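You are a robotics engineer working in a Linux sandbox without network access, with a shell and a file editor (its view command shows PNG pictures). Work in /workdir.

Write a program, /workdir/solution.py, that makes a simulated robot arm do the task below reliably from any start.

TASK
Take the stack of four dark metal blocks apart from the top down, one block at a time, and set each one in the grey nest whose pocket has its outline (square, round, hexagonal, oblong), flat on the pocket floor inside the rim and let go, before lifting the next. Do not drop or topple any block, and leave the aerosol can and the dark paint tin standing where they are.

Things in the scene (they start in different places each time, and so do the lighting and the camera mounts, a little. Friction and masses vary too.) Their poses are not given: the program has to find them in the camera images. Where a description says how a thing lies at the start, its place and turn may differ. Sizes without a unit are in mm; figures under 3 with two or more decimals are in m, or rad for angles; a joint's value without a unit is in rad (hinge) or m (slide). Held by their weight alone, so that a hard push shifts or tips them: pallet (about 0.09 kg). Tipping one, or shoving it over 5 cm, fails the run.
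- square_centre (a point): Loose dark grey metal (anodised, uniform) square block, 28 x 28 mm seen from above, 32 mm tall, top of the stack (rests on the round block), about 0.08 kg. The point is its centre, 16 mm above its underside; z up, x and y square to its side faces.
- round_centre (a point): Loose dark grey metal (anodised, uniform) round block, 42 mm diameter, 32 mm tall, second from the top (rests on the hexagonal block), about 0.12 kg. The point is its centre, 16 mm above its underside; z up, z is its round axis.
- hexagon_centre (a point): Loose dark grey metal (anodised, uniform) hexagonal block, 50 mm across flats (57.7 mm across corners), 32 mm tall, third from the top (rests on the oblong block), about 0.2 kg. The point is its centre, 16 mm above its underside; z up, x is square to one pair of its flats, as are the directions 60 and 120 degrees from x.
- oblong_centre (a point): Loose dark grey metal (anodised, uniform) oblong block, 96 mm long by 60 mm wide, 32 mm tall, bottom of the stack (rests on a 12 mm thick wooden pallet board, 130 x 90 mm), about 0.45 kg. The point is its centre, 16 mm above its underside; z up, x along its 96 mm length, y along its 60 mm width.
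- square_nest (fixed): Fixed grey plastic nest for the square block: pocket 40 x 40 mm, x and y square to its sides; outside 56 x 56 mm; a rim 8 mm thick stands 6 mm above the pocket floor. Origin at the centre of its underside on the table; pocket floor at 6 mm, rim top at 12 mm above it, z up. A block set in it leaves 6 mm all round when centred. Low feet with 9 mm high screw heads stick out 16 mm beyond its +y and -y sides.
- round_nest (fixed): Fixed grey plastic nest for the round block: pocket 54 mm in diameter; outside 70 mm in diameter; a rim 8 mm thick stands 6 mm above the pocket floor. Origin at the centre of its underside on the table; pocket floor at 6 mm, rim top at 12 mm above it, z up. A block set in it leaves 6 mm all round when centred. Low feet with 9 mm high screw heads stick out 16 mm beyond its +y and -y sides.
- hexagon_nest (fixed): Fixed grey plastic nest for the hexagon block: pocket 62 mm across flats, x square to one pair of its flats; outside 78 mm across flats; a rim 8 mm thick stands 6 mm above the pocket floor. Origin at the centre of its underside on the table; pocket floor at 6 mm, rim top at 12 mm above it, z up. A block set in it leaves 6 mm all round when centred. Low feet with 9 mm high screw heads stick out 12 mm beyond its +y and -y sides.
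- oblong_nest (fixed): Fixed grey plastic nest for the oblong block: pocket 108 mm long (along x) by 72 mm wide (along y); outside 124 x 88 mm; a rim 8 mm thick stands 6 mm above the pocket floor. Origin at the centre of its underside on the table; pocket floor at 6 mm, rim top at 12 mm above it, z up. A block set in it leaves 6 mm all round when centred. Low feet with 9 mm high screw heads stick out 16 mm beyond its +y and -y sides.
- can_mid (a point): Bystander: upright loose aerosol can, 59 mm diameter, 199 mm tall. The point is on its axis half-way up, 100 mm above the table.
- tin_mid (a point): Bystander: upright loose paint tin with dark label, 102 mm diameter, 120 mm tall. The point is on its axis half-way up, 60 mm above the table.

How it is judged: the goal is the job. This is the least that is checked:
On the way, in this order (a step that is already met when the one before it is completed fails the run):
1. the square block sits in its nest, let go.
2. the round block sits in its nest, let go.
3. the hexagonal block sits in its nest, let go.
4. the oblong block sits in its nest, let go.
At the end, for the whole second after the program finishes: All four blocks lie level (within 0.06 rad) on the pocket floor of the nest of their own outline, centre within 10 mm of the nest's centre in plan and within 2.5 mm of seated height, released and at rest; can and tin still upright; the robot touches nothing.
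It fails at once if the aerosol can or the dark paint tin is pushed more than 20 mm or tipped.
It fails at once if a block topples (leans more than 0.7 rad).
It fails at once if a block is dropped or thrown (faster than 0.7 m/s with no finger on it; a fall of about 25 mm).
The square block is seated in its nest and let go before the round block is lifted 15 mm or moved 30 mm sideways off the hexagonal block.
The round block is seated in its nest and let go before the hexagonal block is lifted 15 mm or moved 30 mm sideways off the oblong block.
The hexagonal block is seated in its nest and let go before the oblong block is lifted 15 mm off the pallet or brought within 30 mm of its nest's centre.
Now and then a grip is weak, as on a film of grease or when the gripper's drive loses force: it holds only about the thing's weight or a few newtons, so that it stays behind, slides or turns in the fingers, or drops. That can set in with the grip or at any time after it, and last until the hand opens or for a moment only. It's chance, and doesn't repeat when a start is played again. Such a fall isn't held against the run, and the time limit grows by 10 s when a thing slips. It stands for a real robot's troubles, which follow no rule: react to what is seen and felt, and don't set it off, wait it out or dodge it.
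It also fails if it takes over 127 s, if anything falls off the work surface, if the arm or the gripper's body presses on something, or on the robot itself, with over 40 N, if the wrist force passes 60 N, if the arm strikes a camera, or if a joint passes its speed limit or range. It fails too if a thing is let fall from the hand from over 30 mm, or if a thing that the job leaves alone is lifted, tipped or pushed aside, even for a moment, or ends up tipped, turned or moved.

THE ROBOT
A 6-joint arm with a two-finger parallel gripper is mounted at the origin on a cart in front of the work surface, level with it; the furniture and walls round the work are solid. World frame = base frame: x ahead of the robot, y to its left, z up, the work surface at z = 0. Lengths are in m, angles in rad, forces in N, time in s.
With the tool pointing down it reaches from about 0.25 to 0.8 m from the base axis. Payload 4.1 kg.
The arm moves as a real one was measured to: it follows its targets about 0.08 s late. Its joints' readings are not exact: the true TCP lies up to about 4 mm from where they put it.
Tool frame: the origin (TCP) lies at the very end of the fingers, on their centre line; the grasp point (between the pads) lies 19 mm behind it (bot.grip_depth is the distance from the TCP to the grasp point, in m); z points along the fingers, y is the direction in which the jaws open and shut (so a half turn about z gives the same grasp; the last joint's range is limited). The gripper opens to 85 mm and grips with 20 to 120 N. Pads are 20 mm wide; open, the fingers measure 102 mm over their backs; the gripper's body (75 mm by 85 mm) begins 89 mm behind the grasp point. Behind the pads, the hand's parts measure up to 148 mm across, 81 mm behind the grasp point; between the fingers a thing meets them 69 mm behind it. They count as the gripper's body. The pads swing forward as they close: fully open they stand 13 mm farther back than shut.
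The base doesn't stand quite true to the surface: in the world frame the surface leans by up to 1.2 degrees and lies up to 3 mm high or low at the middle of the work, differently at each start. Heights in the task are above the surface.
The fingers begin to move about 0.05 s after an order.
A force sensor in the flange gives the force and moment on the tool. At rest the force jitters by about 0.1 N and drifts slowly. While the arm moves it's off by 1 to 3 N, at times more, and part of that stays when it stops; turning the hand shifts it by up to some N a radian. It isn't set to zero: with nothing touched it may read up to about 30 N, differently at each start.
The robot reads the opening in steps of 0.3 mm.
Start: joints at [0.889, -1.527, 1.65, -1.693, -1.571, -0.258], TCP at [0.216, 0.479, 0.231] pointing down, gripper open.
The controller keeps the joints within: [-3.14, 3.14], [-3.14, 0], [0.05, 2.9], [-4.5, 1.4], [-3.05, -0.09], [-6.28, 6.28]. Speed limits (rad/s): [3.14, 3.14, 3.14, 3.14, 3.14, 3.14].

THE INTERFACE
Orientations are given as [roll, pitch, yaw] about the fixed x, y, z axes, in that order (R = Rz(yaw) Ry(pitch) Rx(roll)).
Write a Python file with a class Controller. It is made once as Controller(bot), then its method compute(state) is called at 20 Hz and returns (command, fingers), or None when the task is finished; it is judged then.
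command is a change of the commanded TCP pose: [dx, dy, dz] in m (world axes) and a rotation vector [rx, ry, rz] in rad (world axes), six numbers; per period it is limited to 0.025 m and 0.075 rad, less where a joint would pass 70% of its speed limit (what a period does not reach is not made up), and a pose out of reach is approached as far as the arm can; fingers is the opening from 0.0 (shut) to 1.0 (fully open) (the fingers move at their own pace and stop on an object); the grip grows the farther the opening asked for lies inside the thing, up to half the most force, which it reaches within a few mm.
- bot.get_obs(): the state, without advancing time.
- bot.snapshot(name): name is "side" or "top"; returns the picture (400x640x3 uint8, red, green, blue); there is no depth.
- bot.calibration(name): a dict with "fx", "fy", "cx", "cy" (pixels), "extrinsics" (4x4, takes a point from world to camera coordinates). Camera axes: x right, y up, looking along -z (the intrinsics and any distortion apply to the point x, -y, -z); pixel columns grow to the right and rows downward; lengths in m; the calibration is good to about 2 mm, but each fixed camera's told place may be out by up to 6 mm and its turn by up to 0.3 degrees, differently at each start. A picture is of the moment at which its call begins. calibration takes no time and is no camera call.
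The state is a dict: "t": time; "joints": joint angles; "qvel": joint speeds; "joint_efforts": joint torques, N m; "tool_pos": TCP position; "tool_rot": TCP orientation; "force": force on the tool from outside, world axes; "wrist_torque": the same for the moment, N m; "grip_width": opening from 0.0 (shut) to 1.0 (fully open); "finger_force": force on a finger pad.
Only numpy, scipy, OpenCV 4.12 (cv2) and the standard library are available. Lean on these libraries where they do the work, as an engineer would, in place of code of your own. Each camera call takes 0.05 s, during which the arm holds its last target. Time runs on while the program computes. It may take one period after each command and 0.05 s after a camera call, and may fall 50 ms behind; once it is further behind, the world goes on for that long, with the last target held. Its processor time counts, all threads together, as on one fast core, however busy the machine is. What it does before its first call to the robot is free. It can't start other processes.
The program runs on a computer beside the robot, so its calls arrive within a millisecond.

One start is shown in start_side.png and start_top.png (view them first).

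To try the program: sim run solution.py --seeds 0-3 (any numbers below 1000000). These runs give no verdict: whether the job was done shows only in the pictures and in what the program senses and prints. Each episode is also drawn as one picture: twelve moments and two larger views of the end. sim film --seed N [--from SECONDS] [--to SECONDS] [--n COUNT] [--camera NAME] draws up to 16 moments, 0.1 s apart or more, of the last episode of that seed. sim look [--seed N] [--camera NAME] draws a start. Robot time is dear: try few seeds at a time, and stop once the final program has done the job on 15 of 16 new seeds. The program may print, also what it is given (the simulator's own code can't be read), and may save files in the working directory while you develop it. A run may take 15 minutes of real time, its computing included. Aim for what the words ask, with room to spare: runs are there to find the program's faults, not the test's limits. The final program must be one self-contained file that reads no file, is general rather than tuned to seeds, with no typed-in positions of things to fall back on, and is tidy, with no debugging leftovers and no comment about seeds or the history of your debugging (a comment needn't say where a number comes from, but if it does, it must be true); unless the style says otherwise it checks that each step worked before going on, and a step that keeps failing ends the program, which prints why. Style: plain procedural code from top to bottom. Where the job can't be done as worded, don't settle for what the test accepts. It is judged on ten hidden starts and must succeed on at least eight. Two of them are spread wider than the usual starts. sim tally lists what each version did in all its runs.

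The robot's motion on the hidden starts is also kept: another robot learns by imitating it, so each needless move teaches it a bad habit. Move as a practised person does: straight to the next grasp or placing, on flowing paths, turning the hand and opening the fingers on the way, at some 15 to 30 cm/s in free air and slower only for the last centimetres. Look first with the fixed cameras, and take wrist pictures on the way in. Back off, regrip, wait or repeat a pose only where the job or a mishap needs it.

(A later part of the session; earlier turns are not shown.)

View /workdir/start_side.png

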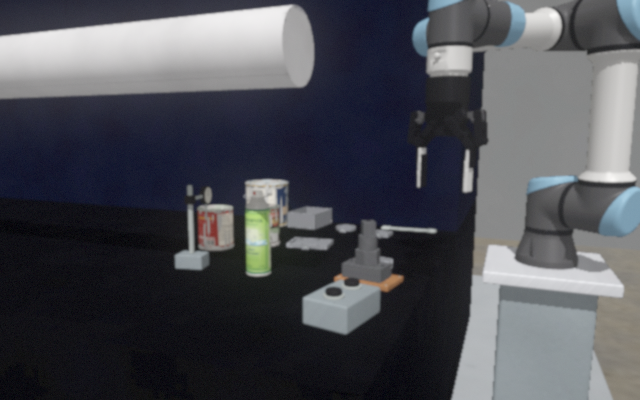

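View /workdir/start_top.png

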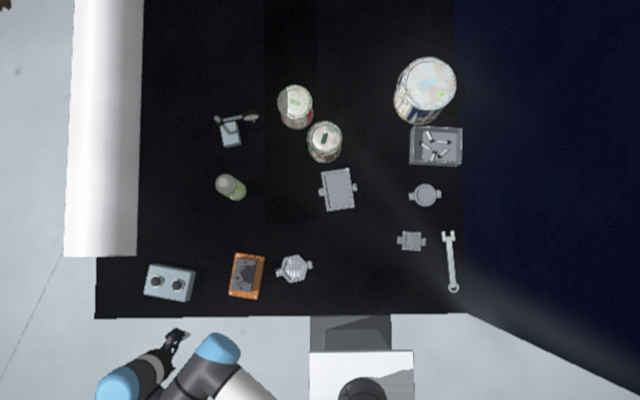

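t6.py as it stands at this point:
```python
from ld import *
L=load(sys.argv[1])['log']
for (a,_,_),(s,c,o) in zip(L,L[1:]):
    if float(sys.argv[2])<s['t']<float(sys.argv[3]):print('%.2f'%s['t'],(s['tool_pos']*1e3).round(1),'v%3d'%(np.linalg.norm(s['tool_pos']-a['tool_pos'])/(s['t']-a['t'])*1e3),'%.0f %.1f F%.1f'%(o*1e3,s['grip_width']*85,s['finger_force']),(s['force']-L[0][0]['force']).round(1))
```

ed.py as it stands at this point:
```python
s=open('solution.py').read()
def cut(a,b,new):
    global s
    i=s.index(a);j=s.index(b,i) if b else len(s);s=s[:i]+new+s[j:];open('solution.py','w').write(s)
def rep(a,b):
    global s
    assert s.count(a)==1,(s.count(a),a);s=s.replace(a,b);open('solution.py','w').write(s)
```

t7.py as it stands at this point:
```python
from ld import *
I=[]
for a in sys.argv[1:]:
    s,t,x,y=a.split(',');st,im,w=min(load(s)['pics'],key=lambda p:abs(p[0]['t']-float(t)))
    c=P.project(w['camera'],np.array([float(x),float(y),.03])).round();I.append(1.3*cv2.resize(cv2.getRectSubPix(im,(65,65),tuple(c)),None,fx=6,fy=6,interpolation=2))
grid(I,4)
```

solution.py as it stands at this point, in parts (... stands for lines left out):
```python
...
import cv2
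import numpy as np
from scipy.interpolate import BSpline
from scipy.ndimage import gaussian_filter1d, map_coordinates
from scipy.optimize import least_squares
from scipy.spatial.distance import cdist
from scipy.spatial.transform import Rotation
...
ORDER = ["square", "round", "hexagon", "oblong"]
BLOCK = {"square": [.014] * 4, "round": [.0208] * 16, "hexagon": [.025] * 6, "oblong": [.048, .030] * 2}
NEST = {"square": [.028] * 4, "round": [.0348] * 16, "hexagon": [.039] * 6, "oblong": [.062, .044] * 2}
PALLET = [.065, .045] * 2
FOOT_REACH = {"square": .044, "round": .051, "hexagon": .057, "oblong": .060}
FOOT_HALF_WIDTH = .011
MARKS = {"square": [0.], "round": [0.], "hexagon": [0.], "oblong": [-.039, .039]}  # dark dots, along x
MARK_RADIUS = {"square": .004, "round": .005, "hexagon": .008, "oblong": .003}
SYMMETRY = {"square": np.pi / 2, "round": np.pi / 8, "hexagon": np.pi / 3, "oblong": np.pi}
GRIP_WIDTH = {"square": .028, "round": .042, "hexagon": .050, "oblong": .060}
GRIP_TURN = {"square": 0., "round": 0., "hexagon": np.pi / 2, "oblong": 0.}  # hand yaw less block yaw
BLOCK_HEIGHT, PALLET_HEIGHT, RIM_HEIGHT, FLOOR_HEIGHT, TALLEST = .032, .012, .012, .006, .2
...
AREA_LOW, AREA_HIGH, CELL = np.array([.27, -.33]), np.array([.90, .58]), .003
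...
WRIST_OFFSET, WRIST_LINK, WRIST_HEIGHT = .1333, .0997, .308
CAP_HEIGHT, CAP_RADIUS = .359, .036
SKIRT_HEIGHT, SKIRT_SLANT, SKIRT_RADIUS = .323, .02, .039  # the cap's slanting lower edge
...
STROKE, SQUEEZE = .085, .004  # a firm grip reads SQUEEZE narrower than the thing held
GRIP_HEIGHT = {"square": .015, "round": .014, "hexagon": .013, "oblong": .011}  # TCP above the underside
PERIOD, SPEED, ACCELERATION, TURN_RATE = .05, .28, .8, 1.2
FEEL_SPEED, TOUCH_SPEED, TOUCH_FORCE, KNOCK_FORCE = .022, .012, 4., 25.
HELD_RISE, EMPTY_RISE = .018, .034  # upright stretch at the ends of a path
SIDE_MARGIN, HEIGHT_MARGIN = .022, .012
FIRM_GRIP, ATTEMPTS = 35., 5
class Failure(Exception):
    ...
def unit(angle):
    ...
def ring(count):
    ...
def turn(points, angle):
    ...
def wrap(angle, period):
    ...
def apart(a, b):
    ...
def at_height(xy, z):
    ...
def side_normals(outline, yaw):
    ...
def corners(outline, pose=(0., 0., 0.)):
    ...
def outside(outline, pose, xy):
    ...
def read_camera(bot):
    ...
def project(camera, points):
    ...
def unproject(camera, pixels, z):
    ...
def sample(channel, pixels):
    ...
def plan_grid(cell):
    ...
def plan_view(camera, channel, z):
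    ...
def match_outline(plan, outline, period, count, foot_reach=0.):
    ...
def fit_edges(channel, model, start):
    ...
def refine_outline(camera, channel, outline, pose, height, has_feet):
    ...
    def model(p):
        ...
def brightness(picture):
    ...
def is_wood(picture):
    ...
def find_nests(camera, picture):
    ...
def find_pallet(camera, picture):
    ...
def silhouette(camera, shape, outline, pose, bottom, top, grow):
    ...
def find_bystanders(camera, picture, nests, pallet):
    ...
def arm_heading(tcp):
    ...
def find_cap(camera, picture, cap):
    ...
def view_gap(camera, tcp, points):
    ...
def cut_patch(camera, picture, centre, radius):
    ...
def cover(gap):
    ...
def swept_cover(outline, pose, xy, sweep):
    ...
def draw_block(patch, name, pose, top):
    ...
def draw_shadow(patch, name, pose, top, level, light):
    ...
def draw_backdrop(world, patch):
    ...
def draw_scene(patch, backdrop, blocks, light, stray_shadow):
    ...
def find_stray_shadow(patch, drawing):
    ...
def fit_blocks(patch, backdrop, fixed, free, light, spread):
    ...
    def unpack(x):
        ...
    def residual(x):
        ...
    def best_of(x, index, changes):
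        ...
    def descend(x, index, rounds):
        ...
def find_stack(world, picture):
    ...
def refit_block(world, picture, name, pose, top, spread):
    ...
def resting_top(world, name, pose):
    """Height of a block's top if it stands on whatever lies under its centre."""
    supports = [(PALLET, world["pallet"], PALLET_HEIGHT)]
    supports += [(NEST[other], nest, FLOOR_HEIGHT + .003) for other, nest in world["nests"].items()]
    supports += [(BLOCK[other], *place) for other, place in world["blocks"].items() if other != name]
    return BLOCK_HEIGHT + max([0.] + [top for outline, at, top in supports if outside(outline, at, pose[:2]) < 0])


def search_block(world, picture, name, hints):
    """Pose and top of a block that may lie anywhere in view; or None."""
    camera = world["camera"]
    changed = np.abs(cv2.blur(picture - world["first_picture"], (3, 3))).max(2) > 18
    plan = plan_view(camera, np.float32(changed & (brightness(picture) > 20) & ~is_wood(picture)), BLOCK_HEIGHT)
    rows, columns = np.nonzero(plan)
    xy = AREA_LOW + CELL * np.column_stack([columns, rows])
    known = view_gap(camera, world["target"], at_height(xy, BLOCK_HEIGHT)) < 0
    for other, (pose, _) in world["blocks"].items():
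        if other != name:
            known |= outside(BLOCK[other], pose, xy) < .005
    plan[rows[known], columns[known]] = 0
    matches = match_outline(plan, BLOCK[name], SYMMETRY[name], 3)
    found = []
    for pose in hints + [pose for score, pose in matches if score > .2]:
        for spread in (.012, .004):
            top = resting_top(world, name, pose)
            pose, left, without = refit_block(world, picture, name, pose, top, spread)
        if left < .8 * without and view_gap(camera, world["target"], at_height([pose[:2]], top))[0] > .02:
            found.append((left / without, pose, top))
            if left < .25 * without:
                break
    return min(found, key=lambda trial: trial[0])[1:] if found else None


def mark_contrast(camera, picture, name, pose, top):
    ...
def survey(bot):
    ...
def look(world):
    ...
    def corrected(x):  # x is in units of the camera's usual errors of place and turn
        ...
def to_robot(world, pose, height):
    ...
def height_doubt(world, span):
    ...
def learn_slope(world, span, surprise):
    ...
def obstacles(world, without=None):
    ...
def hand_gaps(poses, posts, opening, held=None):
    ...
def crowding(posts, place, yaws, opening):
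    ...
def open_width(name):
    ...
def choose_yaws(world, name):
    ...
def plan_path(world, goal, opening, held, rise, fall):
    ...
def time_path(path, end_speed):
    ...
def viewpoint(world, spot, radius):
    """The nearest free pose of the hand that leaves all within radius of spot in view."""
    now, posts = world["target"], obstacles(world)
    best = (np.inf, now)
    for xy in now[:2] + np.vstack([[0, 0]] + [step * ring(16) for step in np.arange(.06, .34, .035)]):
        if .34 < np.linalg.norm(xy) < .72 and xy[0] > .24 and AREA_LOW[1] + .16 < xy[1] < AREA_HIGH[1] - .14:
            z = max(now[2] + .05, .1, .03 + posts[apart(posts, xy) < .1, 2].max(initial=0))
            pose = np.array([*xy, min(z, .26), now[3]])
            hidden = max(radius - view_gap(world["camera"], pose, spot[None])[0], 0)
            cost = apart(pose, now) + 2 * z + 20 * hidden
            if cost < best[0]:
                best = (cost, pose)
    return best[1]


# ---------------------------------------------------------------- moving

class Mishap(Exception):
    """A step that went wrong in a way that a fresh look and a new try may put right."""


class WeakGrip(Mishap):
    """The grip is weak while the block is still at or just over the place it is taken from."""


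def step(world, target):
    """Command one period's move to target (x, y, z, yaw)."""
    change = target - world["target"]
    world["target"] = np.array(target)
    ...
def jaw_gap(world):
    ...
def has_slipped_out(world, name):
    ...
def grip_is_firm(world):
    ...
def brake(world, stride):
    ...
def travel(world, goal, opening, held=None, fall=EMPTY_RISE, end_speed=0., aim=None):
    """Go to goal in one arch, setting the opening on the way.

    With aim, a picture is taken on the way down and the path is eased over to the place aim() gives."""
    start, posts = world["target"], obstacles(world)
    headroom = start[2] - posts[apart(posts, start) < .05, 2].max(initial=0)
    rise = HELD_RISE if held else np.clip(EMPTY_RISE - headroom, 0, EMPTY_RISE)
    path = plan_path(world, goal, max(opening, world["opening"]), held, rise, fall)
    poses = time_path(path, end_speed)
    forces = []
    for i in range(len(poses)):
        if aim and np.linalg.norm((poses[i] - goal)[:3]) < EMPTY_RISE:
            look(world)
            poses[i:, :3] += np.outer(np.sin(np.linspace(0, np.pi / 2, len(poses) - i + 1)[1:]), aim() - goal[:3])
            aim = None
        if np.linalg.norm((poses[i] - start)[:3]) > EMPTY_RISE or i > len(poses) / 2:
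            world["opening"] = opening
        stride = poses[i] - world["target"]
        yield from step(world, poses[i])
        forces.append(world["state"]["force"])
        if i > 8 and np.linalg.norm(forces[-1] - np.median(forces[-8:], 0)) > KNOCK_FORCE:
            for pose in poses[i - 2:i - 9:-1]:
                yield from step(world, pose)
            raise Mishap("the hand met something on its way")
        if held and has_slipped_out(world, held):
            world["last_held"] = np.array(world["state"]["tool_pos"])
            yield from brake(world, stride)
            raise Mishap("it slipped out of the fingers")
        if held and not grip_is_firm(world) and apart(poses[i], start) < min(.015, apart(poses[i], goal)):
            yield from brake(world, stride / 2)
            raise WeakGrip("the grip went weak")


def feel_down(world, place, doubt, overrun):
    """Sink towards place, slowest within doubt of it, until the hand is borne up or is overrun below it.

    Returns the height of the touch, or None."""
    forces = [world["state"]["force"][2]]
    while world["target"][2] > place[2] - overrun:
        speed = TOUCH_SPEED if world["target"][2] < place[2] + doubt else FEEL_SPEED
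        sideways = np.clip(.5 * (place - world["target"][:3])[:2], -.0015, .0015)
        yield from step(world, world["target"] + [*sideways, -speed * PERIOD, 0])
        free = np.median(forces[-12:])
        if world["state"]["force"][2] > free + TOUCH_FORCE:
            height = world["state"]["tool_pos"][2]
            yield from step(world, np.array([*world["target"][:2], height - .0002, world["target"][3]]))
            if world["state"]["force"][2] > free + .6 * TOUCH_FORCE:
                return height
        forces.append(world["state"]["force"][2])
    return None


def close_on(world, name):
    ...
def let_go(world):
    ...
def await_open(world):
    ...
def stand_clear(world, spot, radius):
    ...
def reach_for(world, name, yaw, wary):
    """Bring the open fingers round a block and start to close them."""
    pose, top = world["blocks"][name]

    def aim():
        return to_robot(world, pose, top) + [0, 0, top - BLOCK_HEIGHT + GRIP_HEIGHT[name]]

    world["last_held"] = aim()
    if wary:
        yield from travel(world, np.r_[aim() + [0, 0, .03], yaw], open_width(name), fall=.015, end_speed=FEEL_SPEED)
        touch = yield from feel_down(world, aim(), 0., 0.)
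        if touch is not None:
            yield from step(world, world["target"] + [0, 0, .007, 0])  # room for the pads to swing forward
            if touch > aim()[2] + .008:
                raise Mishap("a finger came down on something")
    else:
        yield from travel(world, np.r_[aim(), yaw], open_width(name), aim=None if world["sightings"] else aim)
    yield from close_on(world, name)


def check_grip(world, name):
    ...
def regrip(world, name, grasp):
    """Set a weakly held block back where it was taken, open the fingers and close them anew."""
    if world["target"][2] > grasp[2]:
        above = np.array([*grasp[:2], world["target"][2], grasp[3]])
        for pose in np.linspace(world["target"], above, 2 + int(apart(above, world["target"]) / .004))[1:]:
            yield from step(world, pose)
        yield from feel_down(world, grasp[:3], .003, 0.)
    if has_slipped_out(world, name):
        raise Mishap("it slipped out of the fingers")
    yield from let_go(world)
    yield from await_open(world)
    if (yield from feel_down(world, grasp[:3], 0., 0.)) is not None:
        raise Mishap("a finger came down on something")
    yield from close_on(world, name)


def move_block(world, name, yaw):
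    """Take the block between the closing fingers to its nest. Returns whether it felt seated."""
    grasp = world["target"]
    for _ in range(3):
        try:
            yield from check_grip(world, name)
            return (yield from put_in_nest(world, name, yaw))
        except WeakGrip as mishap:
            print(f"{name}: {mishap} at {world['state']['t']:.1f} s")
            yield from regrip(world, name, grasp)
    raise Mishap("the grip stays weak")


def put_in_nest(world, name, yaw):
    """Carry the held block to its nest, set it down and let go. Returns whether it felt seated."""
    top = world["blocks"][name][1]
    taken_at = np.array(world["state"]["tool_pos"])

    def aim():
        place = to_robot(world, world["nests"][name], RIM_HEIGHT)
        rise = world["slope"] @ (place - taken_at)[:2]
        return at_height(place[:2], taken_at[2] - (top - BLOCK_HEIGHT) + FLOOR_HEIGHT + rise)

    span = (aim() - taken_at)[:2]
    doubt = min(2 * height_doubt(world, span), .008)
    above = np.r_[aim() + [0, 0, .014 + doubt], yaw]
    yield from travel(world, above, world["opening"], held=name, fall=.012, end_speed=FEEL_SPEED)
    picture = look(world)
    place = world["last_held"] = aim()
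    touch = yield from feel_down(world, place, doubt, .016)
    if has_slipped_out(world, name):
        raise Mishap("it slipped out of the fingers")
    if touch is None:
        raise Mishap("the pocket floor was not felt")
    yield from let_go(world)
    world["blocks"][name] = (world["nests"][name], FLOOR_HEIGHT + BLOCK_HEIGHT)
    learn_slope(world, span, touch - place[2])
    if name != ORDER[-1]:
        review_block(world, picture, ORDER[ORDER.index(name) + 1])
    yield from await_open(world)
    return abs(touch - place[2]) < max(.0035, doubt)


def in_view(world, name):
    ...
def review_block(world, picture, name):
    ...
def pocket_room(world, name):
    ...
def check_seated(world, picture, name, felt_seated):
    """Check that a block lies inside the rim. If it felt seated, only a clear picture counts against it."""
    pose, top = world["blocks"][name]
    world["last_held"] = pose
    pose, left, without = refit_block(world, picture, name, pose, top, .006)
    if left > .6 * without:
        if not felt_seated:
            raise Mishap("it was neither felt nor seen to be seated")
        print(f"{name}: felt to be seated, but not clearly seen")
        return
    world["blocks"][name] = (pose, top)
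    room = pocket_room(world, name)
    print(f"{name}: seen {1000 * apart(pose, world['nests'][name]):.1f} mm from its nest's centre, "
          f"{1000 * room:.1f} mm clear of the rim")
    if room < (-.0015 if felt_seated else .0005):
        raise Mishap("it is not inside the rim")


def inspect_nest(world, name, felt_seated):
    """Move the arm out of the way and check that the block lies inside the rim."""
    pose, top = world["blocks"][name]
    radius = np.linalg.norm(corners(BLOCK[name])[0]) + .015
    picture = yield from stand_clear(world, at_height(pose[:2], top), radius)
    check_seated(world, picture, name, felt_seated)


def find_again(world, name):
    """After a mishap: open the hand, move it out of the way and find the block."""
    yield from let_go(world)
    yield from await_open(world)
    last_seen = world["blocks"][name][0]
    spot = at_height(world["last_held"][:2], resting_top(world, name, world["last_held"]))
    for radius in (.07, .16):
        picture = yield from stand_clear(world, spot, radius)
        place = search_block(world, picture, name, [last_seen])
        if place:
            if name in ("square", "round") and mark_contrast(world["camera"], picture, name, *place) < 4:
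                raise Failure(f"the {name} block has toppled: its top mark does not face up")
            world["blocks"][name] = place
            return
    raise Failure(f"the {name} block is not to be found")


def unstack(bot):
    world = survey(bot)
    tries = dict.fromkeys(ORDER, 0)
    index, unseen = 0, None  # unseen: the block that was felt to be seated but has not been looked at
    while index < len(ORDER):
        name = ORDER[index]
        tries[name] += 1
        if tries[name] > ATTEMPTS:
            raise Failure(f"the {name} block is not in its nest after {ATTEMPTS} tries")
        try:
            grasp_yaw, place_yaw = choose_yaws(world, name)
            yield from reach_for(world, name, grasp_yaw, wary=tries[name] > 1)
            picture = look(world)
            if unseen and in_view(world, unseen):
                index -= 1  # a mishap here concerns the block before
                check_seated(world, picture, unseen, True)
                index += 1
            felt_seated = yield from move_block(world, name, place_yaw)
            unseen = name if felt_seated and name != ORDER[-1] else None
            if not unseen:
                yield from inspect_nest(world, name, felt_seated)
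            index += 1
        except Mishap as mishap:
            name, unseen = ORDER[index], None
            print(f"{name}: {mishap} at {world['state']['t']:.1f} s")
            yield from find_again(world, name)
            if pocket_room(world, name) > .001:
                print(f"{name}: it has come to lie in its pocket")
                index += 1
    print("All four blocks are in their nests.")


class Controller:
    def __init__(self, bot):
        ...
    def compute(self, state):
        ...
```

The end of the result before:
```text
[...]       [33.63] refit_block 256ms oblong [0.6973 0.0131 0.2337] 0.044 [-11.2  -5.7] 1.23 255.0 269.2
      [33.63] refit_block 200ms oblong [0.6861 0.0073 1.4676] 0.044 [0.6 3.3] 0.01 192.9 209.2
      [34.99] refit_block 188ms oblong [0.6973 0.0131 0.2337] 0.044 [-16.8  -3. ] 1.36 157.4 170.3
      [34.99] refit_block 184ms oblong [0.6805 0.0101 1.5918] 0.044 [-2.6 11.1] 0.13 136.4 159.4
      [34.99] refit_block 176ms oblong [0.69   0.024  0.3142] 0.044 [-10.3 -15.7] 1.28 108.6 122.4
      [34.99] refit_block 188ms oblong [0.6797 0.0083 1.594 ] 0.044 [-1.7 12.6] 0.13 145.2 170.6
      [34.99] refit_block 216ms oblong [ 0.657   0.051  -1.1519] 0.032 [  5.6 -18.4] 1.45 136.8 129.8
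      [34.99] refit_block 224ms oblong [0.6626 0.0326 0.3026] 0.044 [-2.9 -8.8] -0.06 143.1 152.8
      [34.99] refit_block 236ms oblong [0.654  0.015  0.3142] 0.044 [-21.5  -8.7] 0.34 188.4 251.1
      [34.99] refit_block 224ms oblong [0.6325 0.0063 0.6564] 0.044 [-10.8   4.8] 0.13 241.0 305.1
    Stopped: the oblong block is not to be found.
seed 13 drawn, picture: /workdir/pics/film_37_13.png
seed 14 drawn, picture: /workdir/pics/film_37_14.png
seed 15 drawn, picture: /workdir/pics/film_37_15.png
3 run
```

```bash
cd /workdir; python3 t6.py 13 3.3 5.2; echo; python3 t6.py 13 7.6 8.7; echo;  python3 t6.py 14 20.6 22.5; echo; python3 t6.py 15 4.6 6.1; python3 t7.py 14,0,.576,-.085 14,9,.576,-.085 14,17,.576,-.085 14,29.2,.576,-.085 15,0,.69,.01 15,7.4,.69,.01 13,11,.44,.17 9,5.3,.46,.17
```

View /workdir/z.png

```text
3.34 [441.5 170.4 127.6] v 62 58 58.0 F0.0 [0.3 0.2 0.4]
3.39 [441.5 170.2 125.2] v 48 14 58.0 F0.0 [ 0.5  0.4 -0.3]
3.44 [441.5 170.1 123.7] v 29 14 58.0 F0.0 [ 0.4  0.1 -0.2]
3.54 [441.5 170.1 123. ] v  7 14 44.8 F0.0 [0.6 0.4 0.7]
3.59 [441.5 170.1 123. ] v  0 14 37.3 F0.0 [0.6 0.7 0.7]
3.64 [441.5 170.1 123. ] v  1 14 29.8 F0.0 [ 0.5 -0.1  0.3]
3.69 [441.9 170.1 123.5] v 12 14 24.3 F60.2 [1.2 0.2 6.2]
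3.74 [441.9 170.1 123.5] v  0 14 24.3 F60.4 [0.1 0.3 7.4]
3.79 [441.8 170.1 123.6] v  2 14 24.3 F59.9 [1.2 0.5 1.1]
3.84 [441.4 170.  124.3] v 15 14 24.3 F59.6 [-0.3  0.4 -1.9]
3.89 [441.3 170.  126.6] v 46 14 24.3 F59.6 [ 0.1  0.5 -2. ]
3.94 [441.3 170.  130.5] v 79 14 26.7 F22.6 [-0.6  0.2 -1.4]
3.99 [441.5 170.1 135.5] v 99 14 26.7 F22.6 [ 0.6 -0.  -0. ]
4.04 [441.8 170.1 139. ] v 70 14 26.7 F22.6 [-0.1  0.5 -0.5]
4.09 [441.8 170.1 141. ] v 39 14 26.7 F22.6 [ 0.4  0.4 -0.8]
4.14 [441.8 170.1 142. ] v 20 14 26.7 F22.6 [ 0.5  0.5 -1.2]
4.19 [441.7 170.1 142.3] v  6 14 26.4 F26.2 [ 0.3  0.7 -1.4]
4.24 [441.6 170.1 142.2] v  1 14 26.1 F27.3 [ 0.1  0.6 -0.5]
4.29 [441.6 170.1 141.5] v 12 14 26.1 F27.3 [ 0.3  0.6 -1.2]
4.34 [441.5 170.1 140.5] v 21 14 26.1 F27.3 [ 0.3  0.4 -1.1]
4.39 [441.5 170.1 139.4] v 21 14 26.1 F27.3 [ 0.8  0.3 -0.4]
4.44 [441.5 170.1 138.3] v 22 14 26.1 F27.3 [ 0.7  0.1 -0.3]
4.49 [441.5 170.1 137.2] v 22 14 26.1 F27.3 [ 0.6  0.7 -0.6]
4.54 [441.5 170.1 136. ] v 22 14 26.1 F27.3 [ 0.1  0.5 -0.2]
4.59 [441.5 170.1 135. ] v 21 14 26.1 F27.3 [ 0.2  0.7 -0.2]
4.64 [441.5 170.1 133.8] v 22 14 26.1 F27.3 [ 0.2  0.7 -0.8]
4.69 [441.5 170.1 132.8] v 21 14 26.1 F27.3 [ 0.2  0.4 -0.3]
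4.74 [441.5 170.1 131.7] v 21 14 26.1 F27.3 [ 0.1  0.6 -0.9]
4.79 [441.5 170.1 130.6] v 22 14 26.1 F27.3 [-0.   0.5 -0.2]
4.84 [441.5 170.1 129.5] v 22 14 26.1 F27.3 [ 0.3  0.5 -0.5]
4.89 [441.5 170.1 128.4] v 21 14 26.1 F27.3 [ 0.7  0.6 -0.6]
4.94 [441.5 170.1 127.2] v 22 14 26.1 F27.3 [ 0.3  0.4 -0.8]
4.99 [441.5 170.  126.2] v 21 14 26.1 F27.3 [ 0.3  0.5 -0.5]
5.04 [441.5 170.1 125.4] v 16 14 26.1 F27.3 [-0.2  0.3 -0.5]
5.09 [441.5 170.1 124.7] v 13 14 26.1 F27.3 [ 0.7  0.2 -0.3]
5.14 [441.5 170.1 124.1] v 12 14 26.1 F27.3 [ 0.6  0.5 -0.6]
5.19 [441.5 170.1 123.6] v 11 42 26.1 F27.3 [ 0.5  0.5 -0.2]

7.64 [441.6 170.1 125.4] v  3 40 40.1 F0.0 [ 0.2 -0.   0.8]
7.69 [441.6 170.1 124.7] v 13 40 40.1 F0.0 [0.3 0.5 0.8]
7.74 [441.6 170.1 123.7] v 20 14 40.1 F0.0 [0.6 0.4 0.8]
7.79 [441.5 170.1 122.7] v 20 14 40.1 F0.0 [0.4 0.8 0.4]
7.84 [441.5 170.1 122.2] v  9 14 34.2 F0.0 [0.7 1.2 0.1]
7.89 [441.6 170.1 122.2] v  1 14 26.9 F16.7 [-3.2  0.9 17.9]
7.94 [441.9 170.1 122.6] v 11 14 24.3 F61.5 [-0.1  0.5  7.2]
7.99 [441.9 170.1 122.7] v  0 14 24.3 F61.5 [-0.5  0.3  7.3]
8.04 [441.8 170.1 122.8] v  2 14 24.3 F61.0 [1.2 0.5 1.2]
8.09 [441.4 170.1 123.4] v 15 14 24.3 F60.8 [ 0.   0.4 -1.6]
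8.14 [441.3 170.1 125.7] v 45 14 24.3 F60.7 [ 0.5  0.4 -2.1]
8.19 [441.3 170.  129.7] v 80 14 27.2 F15.1 [ 0.4  1.  -1.4]
8.24 [441.5 170.1 134.6] v 98 14 27.2 F10.4 [ 0.2  0.4 -0.3]
8.29 [441.7 170.1 138.1] v 70 14 27.2 F10.4 [ 0.7  0.9 -0.5]
8.34 [441.8 170.1 140.1] v 39 14 27.2 F10.4 [ 0.3  0.6 -1.2]
8.39 [441.8 170.1 141.1] v 20 14 27.2 F10.4 [ 0.5  0.6 -0.7]
8.44 [441.7 170.1 141.4] v  6 14 27.2 F10.9 [ 1.1  0.5 -1.1]
8.49 [441.7 170.1 141.4] v  1 14 27.2 F11.8 [ 0.5  0.4 -0.7]
8.54 [441.6 170.1 140.7] v 14 14 27.2 F11.9 [ 0.7  0.2 -0.9]
8.59 [441.5 170.1 139.6] v 20 14 27.2 F11.9 [ 0.4  0.7 -1.3]
8.64 [441.5 170.1 138.5] v 22 14 27.2 F11.9 [ 0.8  0.7 -0.7]
8.69 [441.5 170.1 137.4] v 22 14 27.2 F11.9 [ 0.4  0.6 -0.8]

20.65 [578.  -92.7  58.9] v  6 36 66.8 F0.0 [-0.1  1.1 -0. ]
20.70 [578.1 -92.7  58.9] v  1 36 59.3 F0.0 [-0.1  1.2  0.5]
20.75 [578.1 -92.7  58.9] v  0 36 51.8 F1.7 [-1.8 -3.2  2.9]
20.80 [578.6 -92.9  59.8] v 20 36 46.1 F61.1 [0.4 0.9 6.1]
20.85 [578.7 -92.9  59.8] v  1 36 46.1 F61.8 [-0.9  1.8 10.1]
20.90 [578.1 -92.7  59.4] v 14 36 50.2 F0.7 [-0.4  1.  -2.2]
20.95 [578.  -92.7  59.9] v 11 36 50.5 F0.0 [-0.3  1.1 -0.6]
21.00 [578.1 -92.7  60.7] v 16 36 50.5 F0.0 [-0.3  1.2 -0.3]
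21.05 [578.2 -92.7  61.3] v 10 36 50.5 F0.0 [-0.   0.9  0.4]
21.10 [578.2 -92.7  61.5] v  5 36 50.5 F0.0 [0.3 1.  0. ]
21.15 [578.1 -92.7  61.6] v  0 36 50.5 F0.0 [-0.3  1.3 -0. ]
21.20 [578.2 -92.7  61.6] v  0 36 50.5 F0.0 [-0.2  1.1  0.2]
21.25 [578.2 -92.7  61.2] v  7 36 50.5 F0.0 [-0.2  1.1  0.2]
21.30 [578.1 -92.7  60.7] v 11 36 50.5 F0.0 [-0.1  1.2  0.1]
21.35 [578.1 -92.7  60. ] v 13 36 50.5 F0.0 [0.1 1.1 0.1]
21.40 [578.1 -92.7  59.4] v 11 66 50.5 F0.0 [-0.5  1.  -0.3]
21.45 [578.1 -92.7  58.9] v 10 66 50.5 F0.0 [ 0.1  1.  -0.3]
21.50 [578.1 -92.7  58.6] v  5 66 56.4 F0.0 [-0.1  0.7  0.3]
21.55 [578.1 -92.7  58.6] v  1 36 63.9 F0.0 [-0.2  1.2  0.3]
21.60 [578.1 -92.7  58.6] v  1 36 66.5 F0.0 [-0.2  0.8 -0.2]
21.65 [578.1 -92.7  58.6] v  0 36 60.6 F0.0 [0.  1.2 0. ]
21.70 [578.1 -92.7  58.6] v  1 36 53.1 F0.0 [-0.2  0.8  0.1]
21.75 [578.5 -92.9  59.2] v 14 36 46.3 F56.5 [-5.   3.9 23.9]
21.80 [578.7 -92.9  59.5] v  6 36 46.1 F61.8 [-1.1  1.5 10.3]
21.85 [578.6 -92.9  59.5] v  2 36 46.1 F61.3 [1.2 0.7 2.7]
21.90 [578.1 -92.7  60. ] v 14 36 46.1 F61.7 [-0.3  1.4 -3.6]
21.95 [577.8 -92.6  62. ] v 41 36 46.1 F62.3 [-0.2  1.1 -3.7]
22.00 [577.7 -92.6  66. ] v 78 36 47.9 F34.0 [-0.2  1.1 -3.3]
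22.05 [577.9 -92.6  70.9] v 98 36 48.4 F23.5 [-0.4  1.  -1.8]
22.10 [578.2 -92.6  74.4] v 71 36 48.4 F21.6 [-0.5  0.9 -1.4]
22.15 [578.2 -92.6  76.4] v 38 36 48.4 F17.5 [-0.3  0.9 -1.8]
22.20 [578.3 -92.6  77.5] v 22 36 40.9 F0.0 [ 0.2  1.1 -0.4]
22.25 [578.3 -92.6  77.9] v  8 36 36.2 F0.1 [-0.4  0.9  0.1]
22.30 [578.3 -92.8  77.9] v  3 36 36.0 F1.1 [-0.6  0.9  1.7]
22.35 [578.6 -92.9  77.6] v  8 36 36.0 F7.0 [-1.   1.3 13.9]
22.40 [579.  -93.1  77.6] v  9 52 36.0 F7.6 [-0.7  1.  14.9]
22.45 [578.7 -92.9  77.8] v  7 52 36.0 F2.0 [-0.4  0.8  3.8]

4.61 [694.3   7.1 123.5] v  1 14 23.5 F62.0 [-1.6  0.5  5. ]
4.66 [694.3   7.1 123.6] v  2 14 23.5 F61.7 [-1.   0.4  0.5]
4.71 [694.    7.2 124.2] v 13 14 23.5 F61.5 [-1.4  0.7 -1.6]
4.76 [693.8   7.2 126.3] v 42 14 23.5 F61.5 [-0.6  0.7 -1.4]
4.81 [693.9   7.2 130.2] v 77 14 23.5 F61.5 [-1.3  0.5 -1.6]
4.86 [693.9   7.2 135.2] v 98 14 27.7 F3.4 [-0.4  0.9 -0.9]
4.91 [693.8   7.  139.9] v 95 14 27.9 F0.0 [-0.5  0.2  0.8]
4.96 [693.7   6.8 143. ] v 61 14 27.9 F0.0 [-0.9  0.1  0.7]
5.01 [693.5   6.7 144.5] v 29 14 27.9 F0.0 [-1.   0.5  0.6]
5.06 [693.4   6.7 145.2] v 15 14 27.9 F0.0 [-1.3  0.3  0.4]
5.11 [693.4   6.8 145.5] v  5 14 27.9 F0.0 [-1.5 -0.   0.5]
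5.16 [693.8   7.  145.4] v  9 14 27.9 F0.0 [-0.9  0.1  0.6]
5.21 [694.1   7.1 144.8] v 13 14 27.9 F0.0 [-1.1  0.2  0.4]
5.26 [694.1   7.2 143.7] v 21 14 27.9 F0.0 [-0.8 -0.   0.3]
5.31 [694.1   7.2 142.5] v 22 14 27.9 F0.0 [-1.1  0.3  0.6]
5.36 [694.1   7.2 141.4] v 22 14 27.9 F0.0 [-1.2 -0.2  0.4]
5.41 [694.1   7.2 140.3] v 21 14 27.9 F0.0 [-1.1  0.   0.8]
5.46 [694.1   7.2 139.2] v 22 14 27.9 F0.0 [-1.8  0.4  0.7]
5.51 [694.1   7.2 138.1] v 21 14 27.9 F0.0 [-1.3  0.4  0.9]
5.56 [694.2   7.2 137.3] v 15 14 27.9 F6.7 [-4.4  0.8 14.9]
5.61 [694.4   7.1 137.4] v  5 44 27.9 F7.4 [-4.9  0.7 14.9]
5.66 [694.3   7.1 137.7] v  6 44 27.9 F1.9 [-2.   0.3  4.4]
5.71 [694.2   7.2 137.5] v  4 44 33.9 F0.0 [-1.3  0.1  1.1]
5.76 [694.1   7.2 137.3] v  4 44 41.4 F0.0 [-1.5  0.4  0.5]
5.81 [694.1   7.2 137.1] v  3 44 44.0 F0.0 [-1.7  0.1  0.9]
5.86 [694.1   7.1 136.4] v 13 44 44.0 F0.0 [-1.4 -0.   0.6]
5.91 [694.1   7.2 135.4] v 19 44 44.0 F3.3 [-2.7 -0.1  6.8]
5.96 [694.2   7.1 135.2] v  5 60 44.0 F6.5 [-4.5  0.2 13. ]
6.01 [694.2   7.1 135.5] v  6 60 44.0 F1.8 [-1.8  0.3  4.3]
6.06 [694.2   7.2 135.5] v  1 60 49.9 F0.0 [-1.8  0.3  0.9]
Traceback (most recent call last):
  File "/workdir/t7.py", line 5, in <module>
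    c=P.project(w['camera'],np.array([float(x),float(y),.03])).round();I.append(1.3*cv2.resize(cv2.getRectSubPix(im,(65,65),tuple(c)),None,fx=6,fy=6,interpolation=2))
                ~^^^^^^^^^^
TypeError: 'NoneType' object is not subscriptable
```

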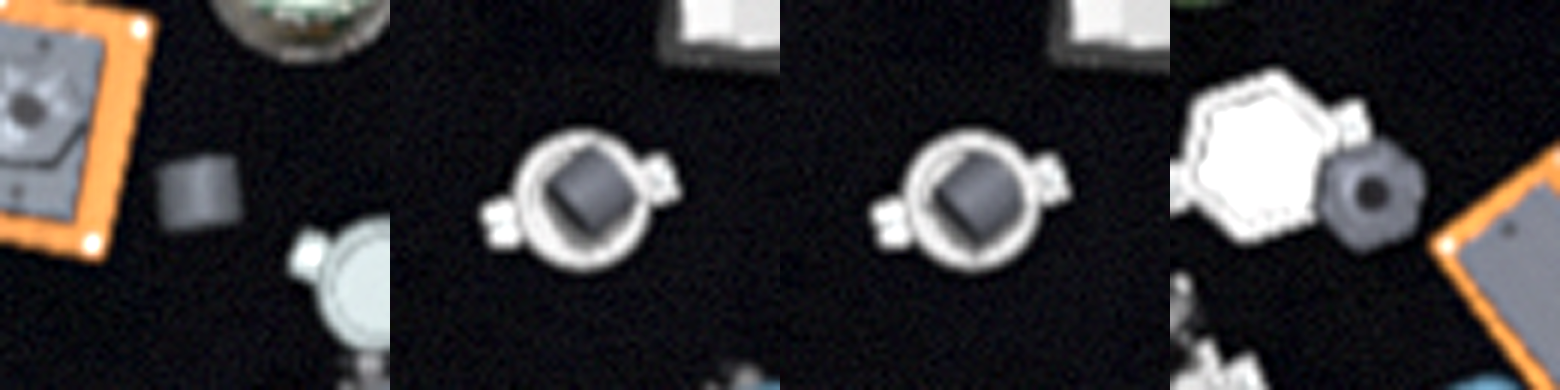

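```bash
cd /workdir; python3 - <<'E'
from ed import *
rep('''may put right."""
''','''may put right."""

    def __init__(self, message, lost_at=None):
        super().__init__(message)
        self.lost_at = lost_at  # where the block left the hand, if it had been carried
''')
cut('''            for pose in poses[i - 2:i - 9:-1]:''','def feel_down','''            for pose in poses[i - 2:i - 9:-1]:
                yield from step(world, pose)
            if held:
                raise Failure(f"the hand met something while carrying the {held} block")
            raise Mishap("the hand met something on its way")
        if held and has_slipped_out(world, held):
            yield from brake(world, stride)
            raise Mishap("it slipped out of the fingers", poses[i])
        if held and not grip_is_firm(world) and apart(poses[i], start) < min(.015, apart(poses[i], goal)):
            raise WeakGrip("the grip went weak")


''')
rep('''    world["last_held"] = aim()
''','')
rep('place = world["last_held"] = aim()','place = aim()')
rep('''        raise Mishap("it slipped out of the fingers")
    if touch is None:
        raise Mishap("the pocket floor was not felt")''','''        raise Mishap("it slipped out of the fingers", place)
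    if touch is None:
        raise Mishap("the pocket floor was not felt", place)''')
rep('''    world["last_held"] = pose
''','')
rep("def find_again(world, name):","def find_again(world, name, lost_at):")
rep('''    last_seen = world["blocks"][name][0]
    spot = at_height(world["last_held"][:2], resting_top(world, name, world["last_held"]))
''','''    hints = [world["blocks"][name][0]]
    if lost_at is not None and apart(lost_at, hints[0]) > .012:
        hints.append(np.array([*lost_at[:2], hints[0][2]]))
    spot = at_height(hints[-1][:2], resting_top(world, name, hints[-1]))
''')
rep("name, [last_seen])","name, hints)")
rep("yield from find_again(world, name)","yield from find_again(world, name, mishap.lost_at)")
cut("    for pose in hints + [","            found.append",'''    trials = [(pose, .75) for pose in hints] + [(pose, .55) for score, pose in matches if score > .2]
    for pose, allowed in trials:
        for spread in (.012, .004):
            top = resting_top(world, name, pose)
            pose, left, without = refit_block(world, picture, name, pose, top, spread)
        on_bystander = apart(world["posts"], pose).min(initial=1) < .008
        hidden = view_gap(camera, world["target"], at_height([pose[:2]], top))[0] < .02
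        if left < allowed * without and not on_bystander and not hidden:
''')
cut("    for _ in range(3):\n        try:","def put_in_nest",'''    for regrips_left in (3, 2, 1, 0):
        try:
            yield from check_grip(world, name)
            return (yield from put_in_nest(world, name, yaw))
        except WeakGrip as mishap:
            if not regrips_left:
                raise
            print(f"{name}: {mishap} at {world['state']['t']:.1f} s")
            yield from regrip(world, name, grasp)


''')
rep('''    yield from let_go(world)
    yield from await_open(world)
    if (yield from feel''','''    yield from let_go(world)
    yield from await_open(world)
    if (yield from feel''')
E
sed -i "s/min(load(s)\['pics'\],key=lambda p:abs(p\[0\]\['t'\]-float(t)))/&;w=load(s)['pics'][-1][2]/" t7.py;python3 t7.py 14,0,.576,-.085 14,9,.576,-.085 14,17,.576,-.085 14,29.2,.576,-.085 15,0,.69,.01 15,7.4,.69,.01 13,11,.44,.17 9,5.3,.46,.17
```

View /workdir/z.png

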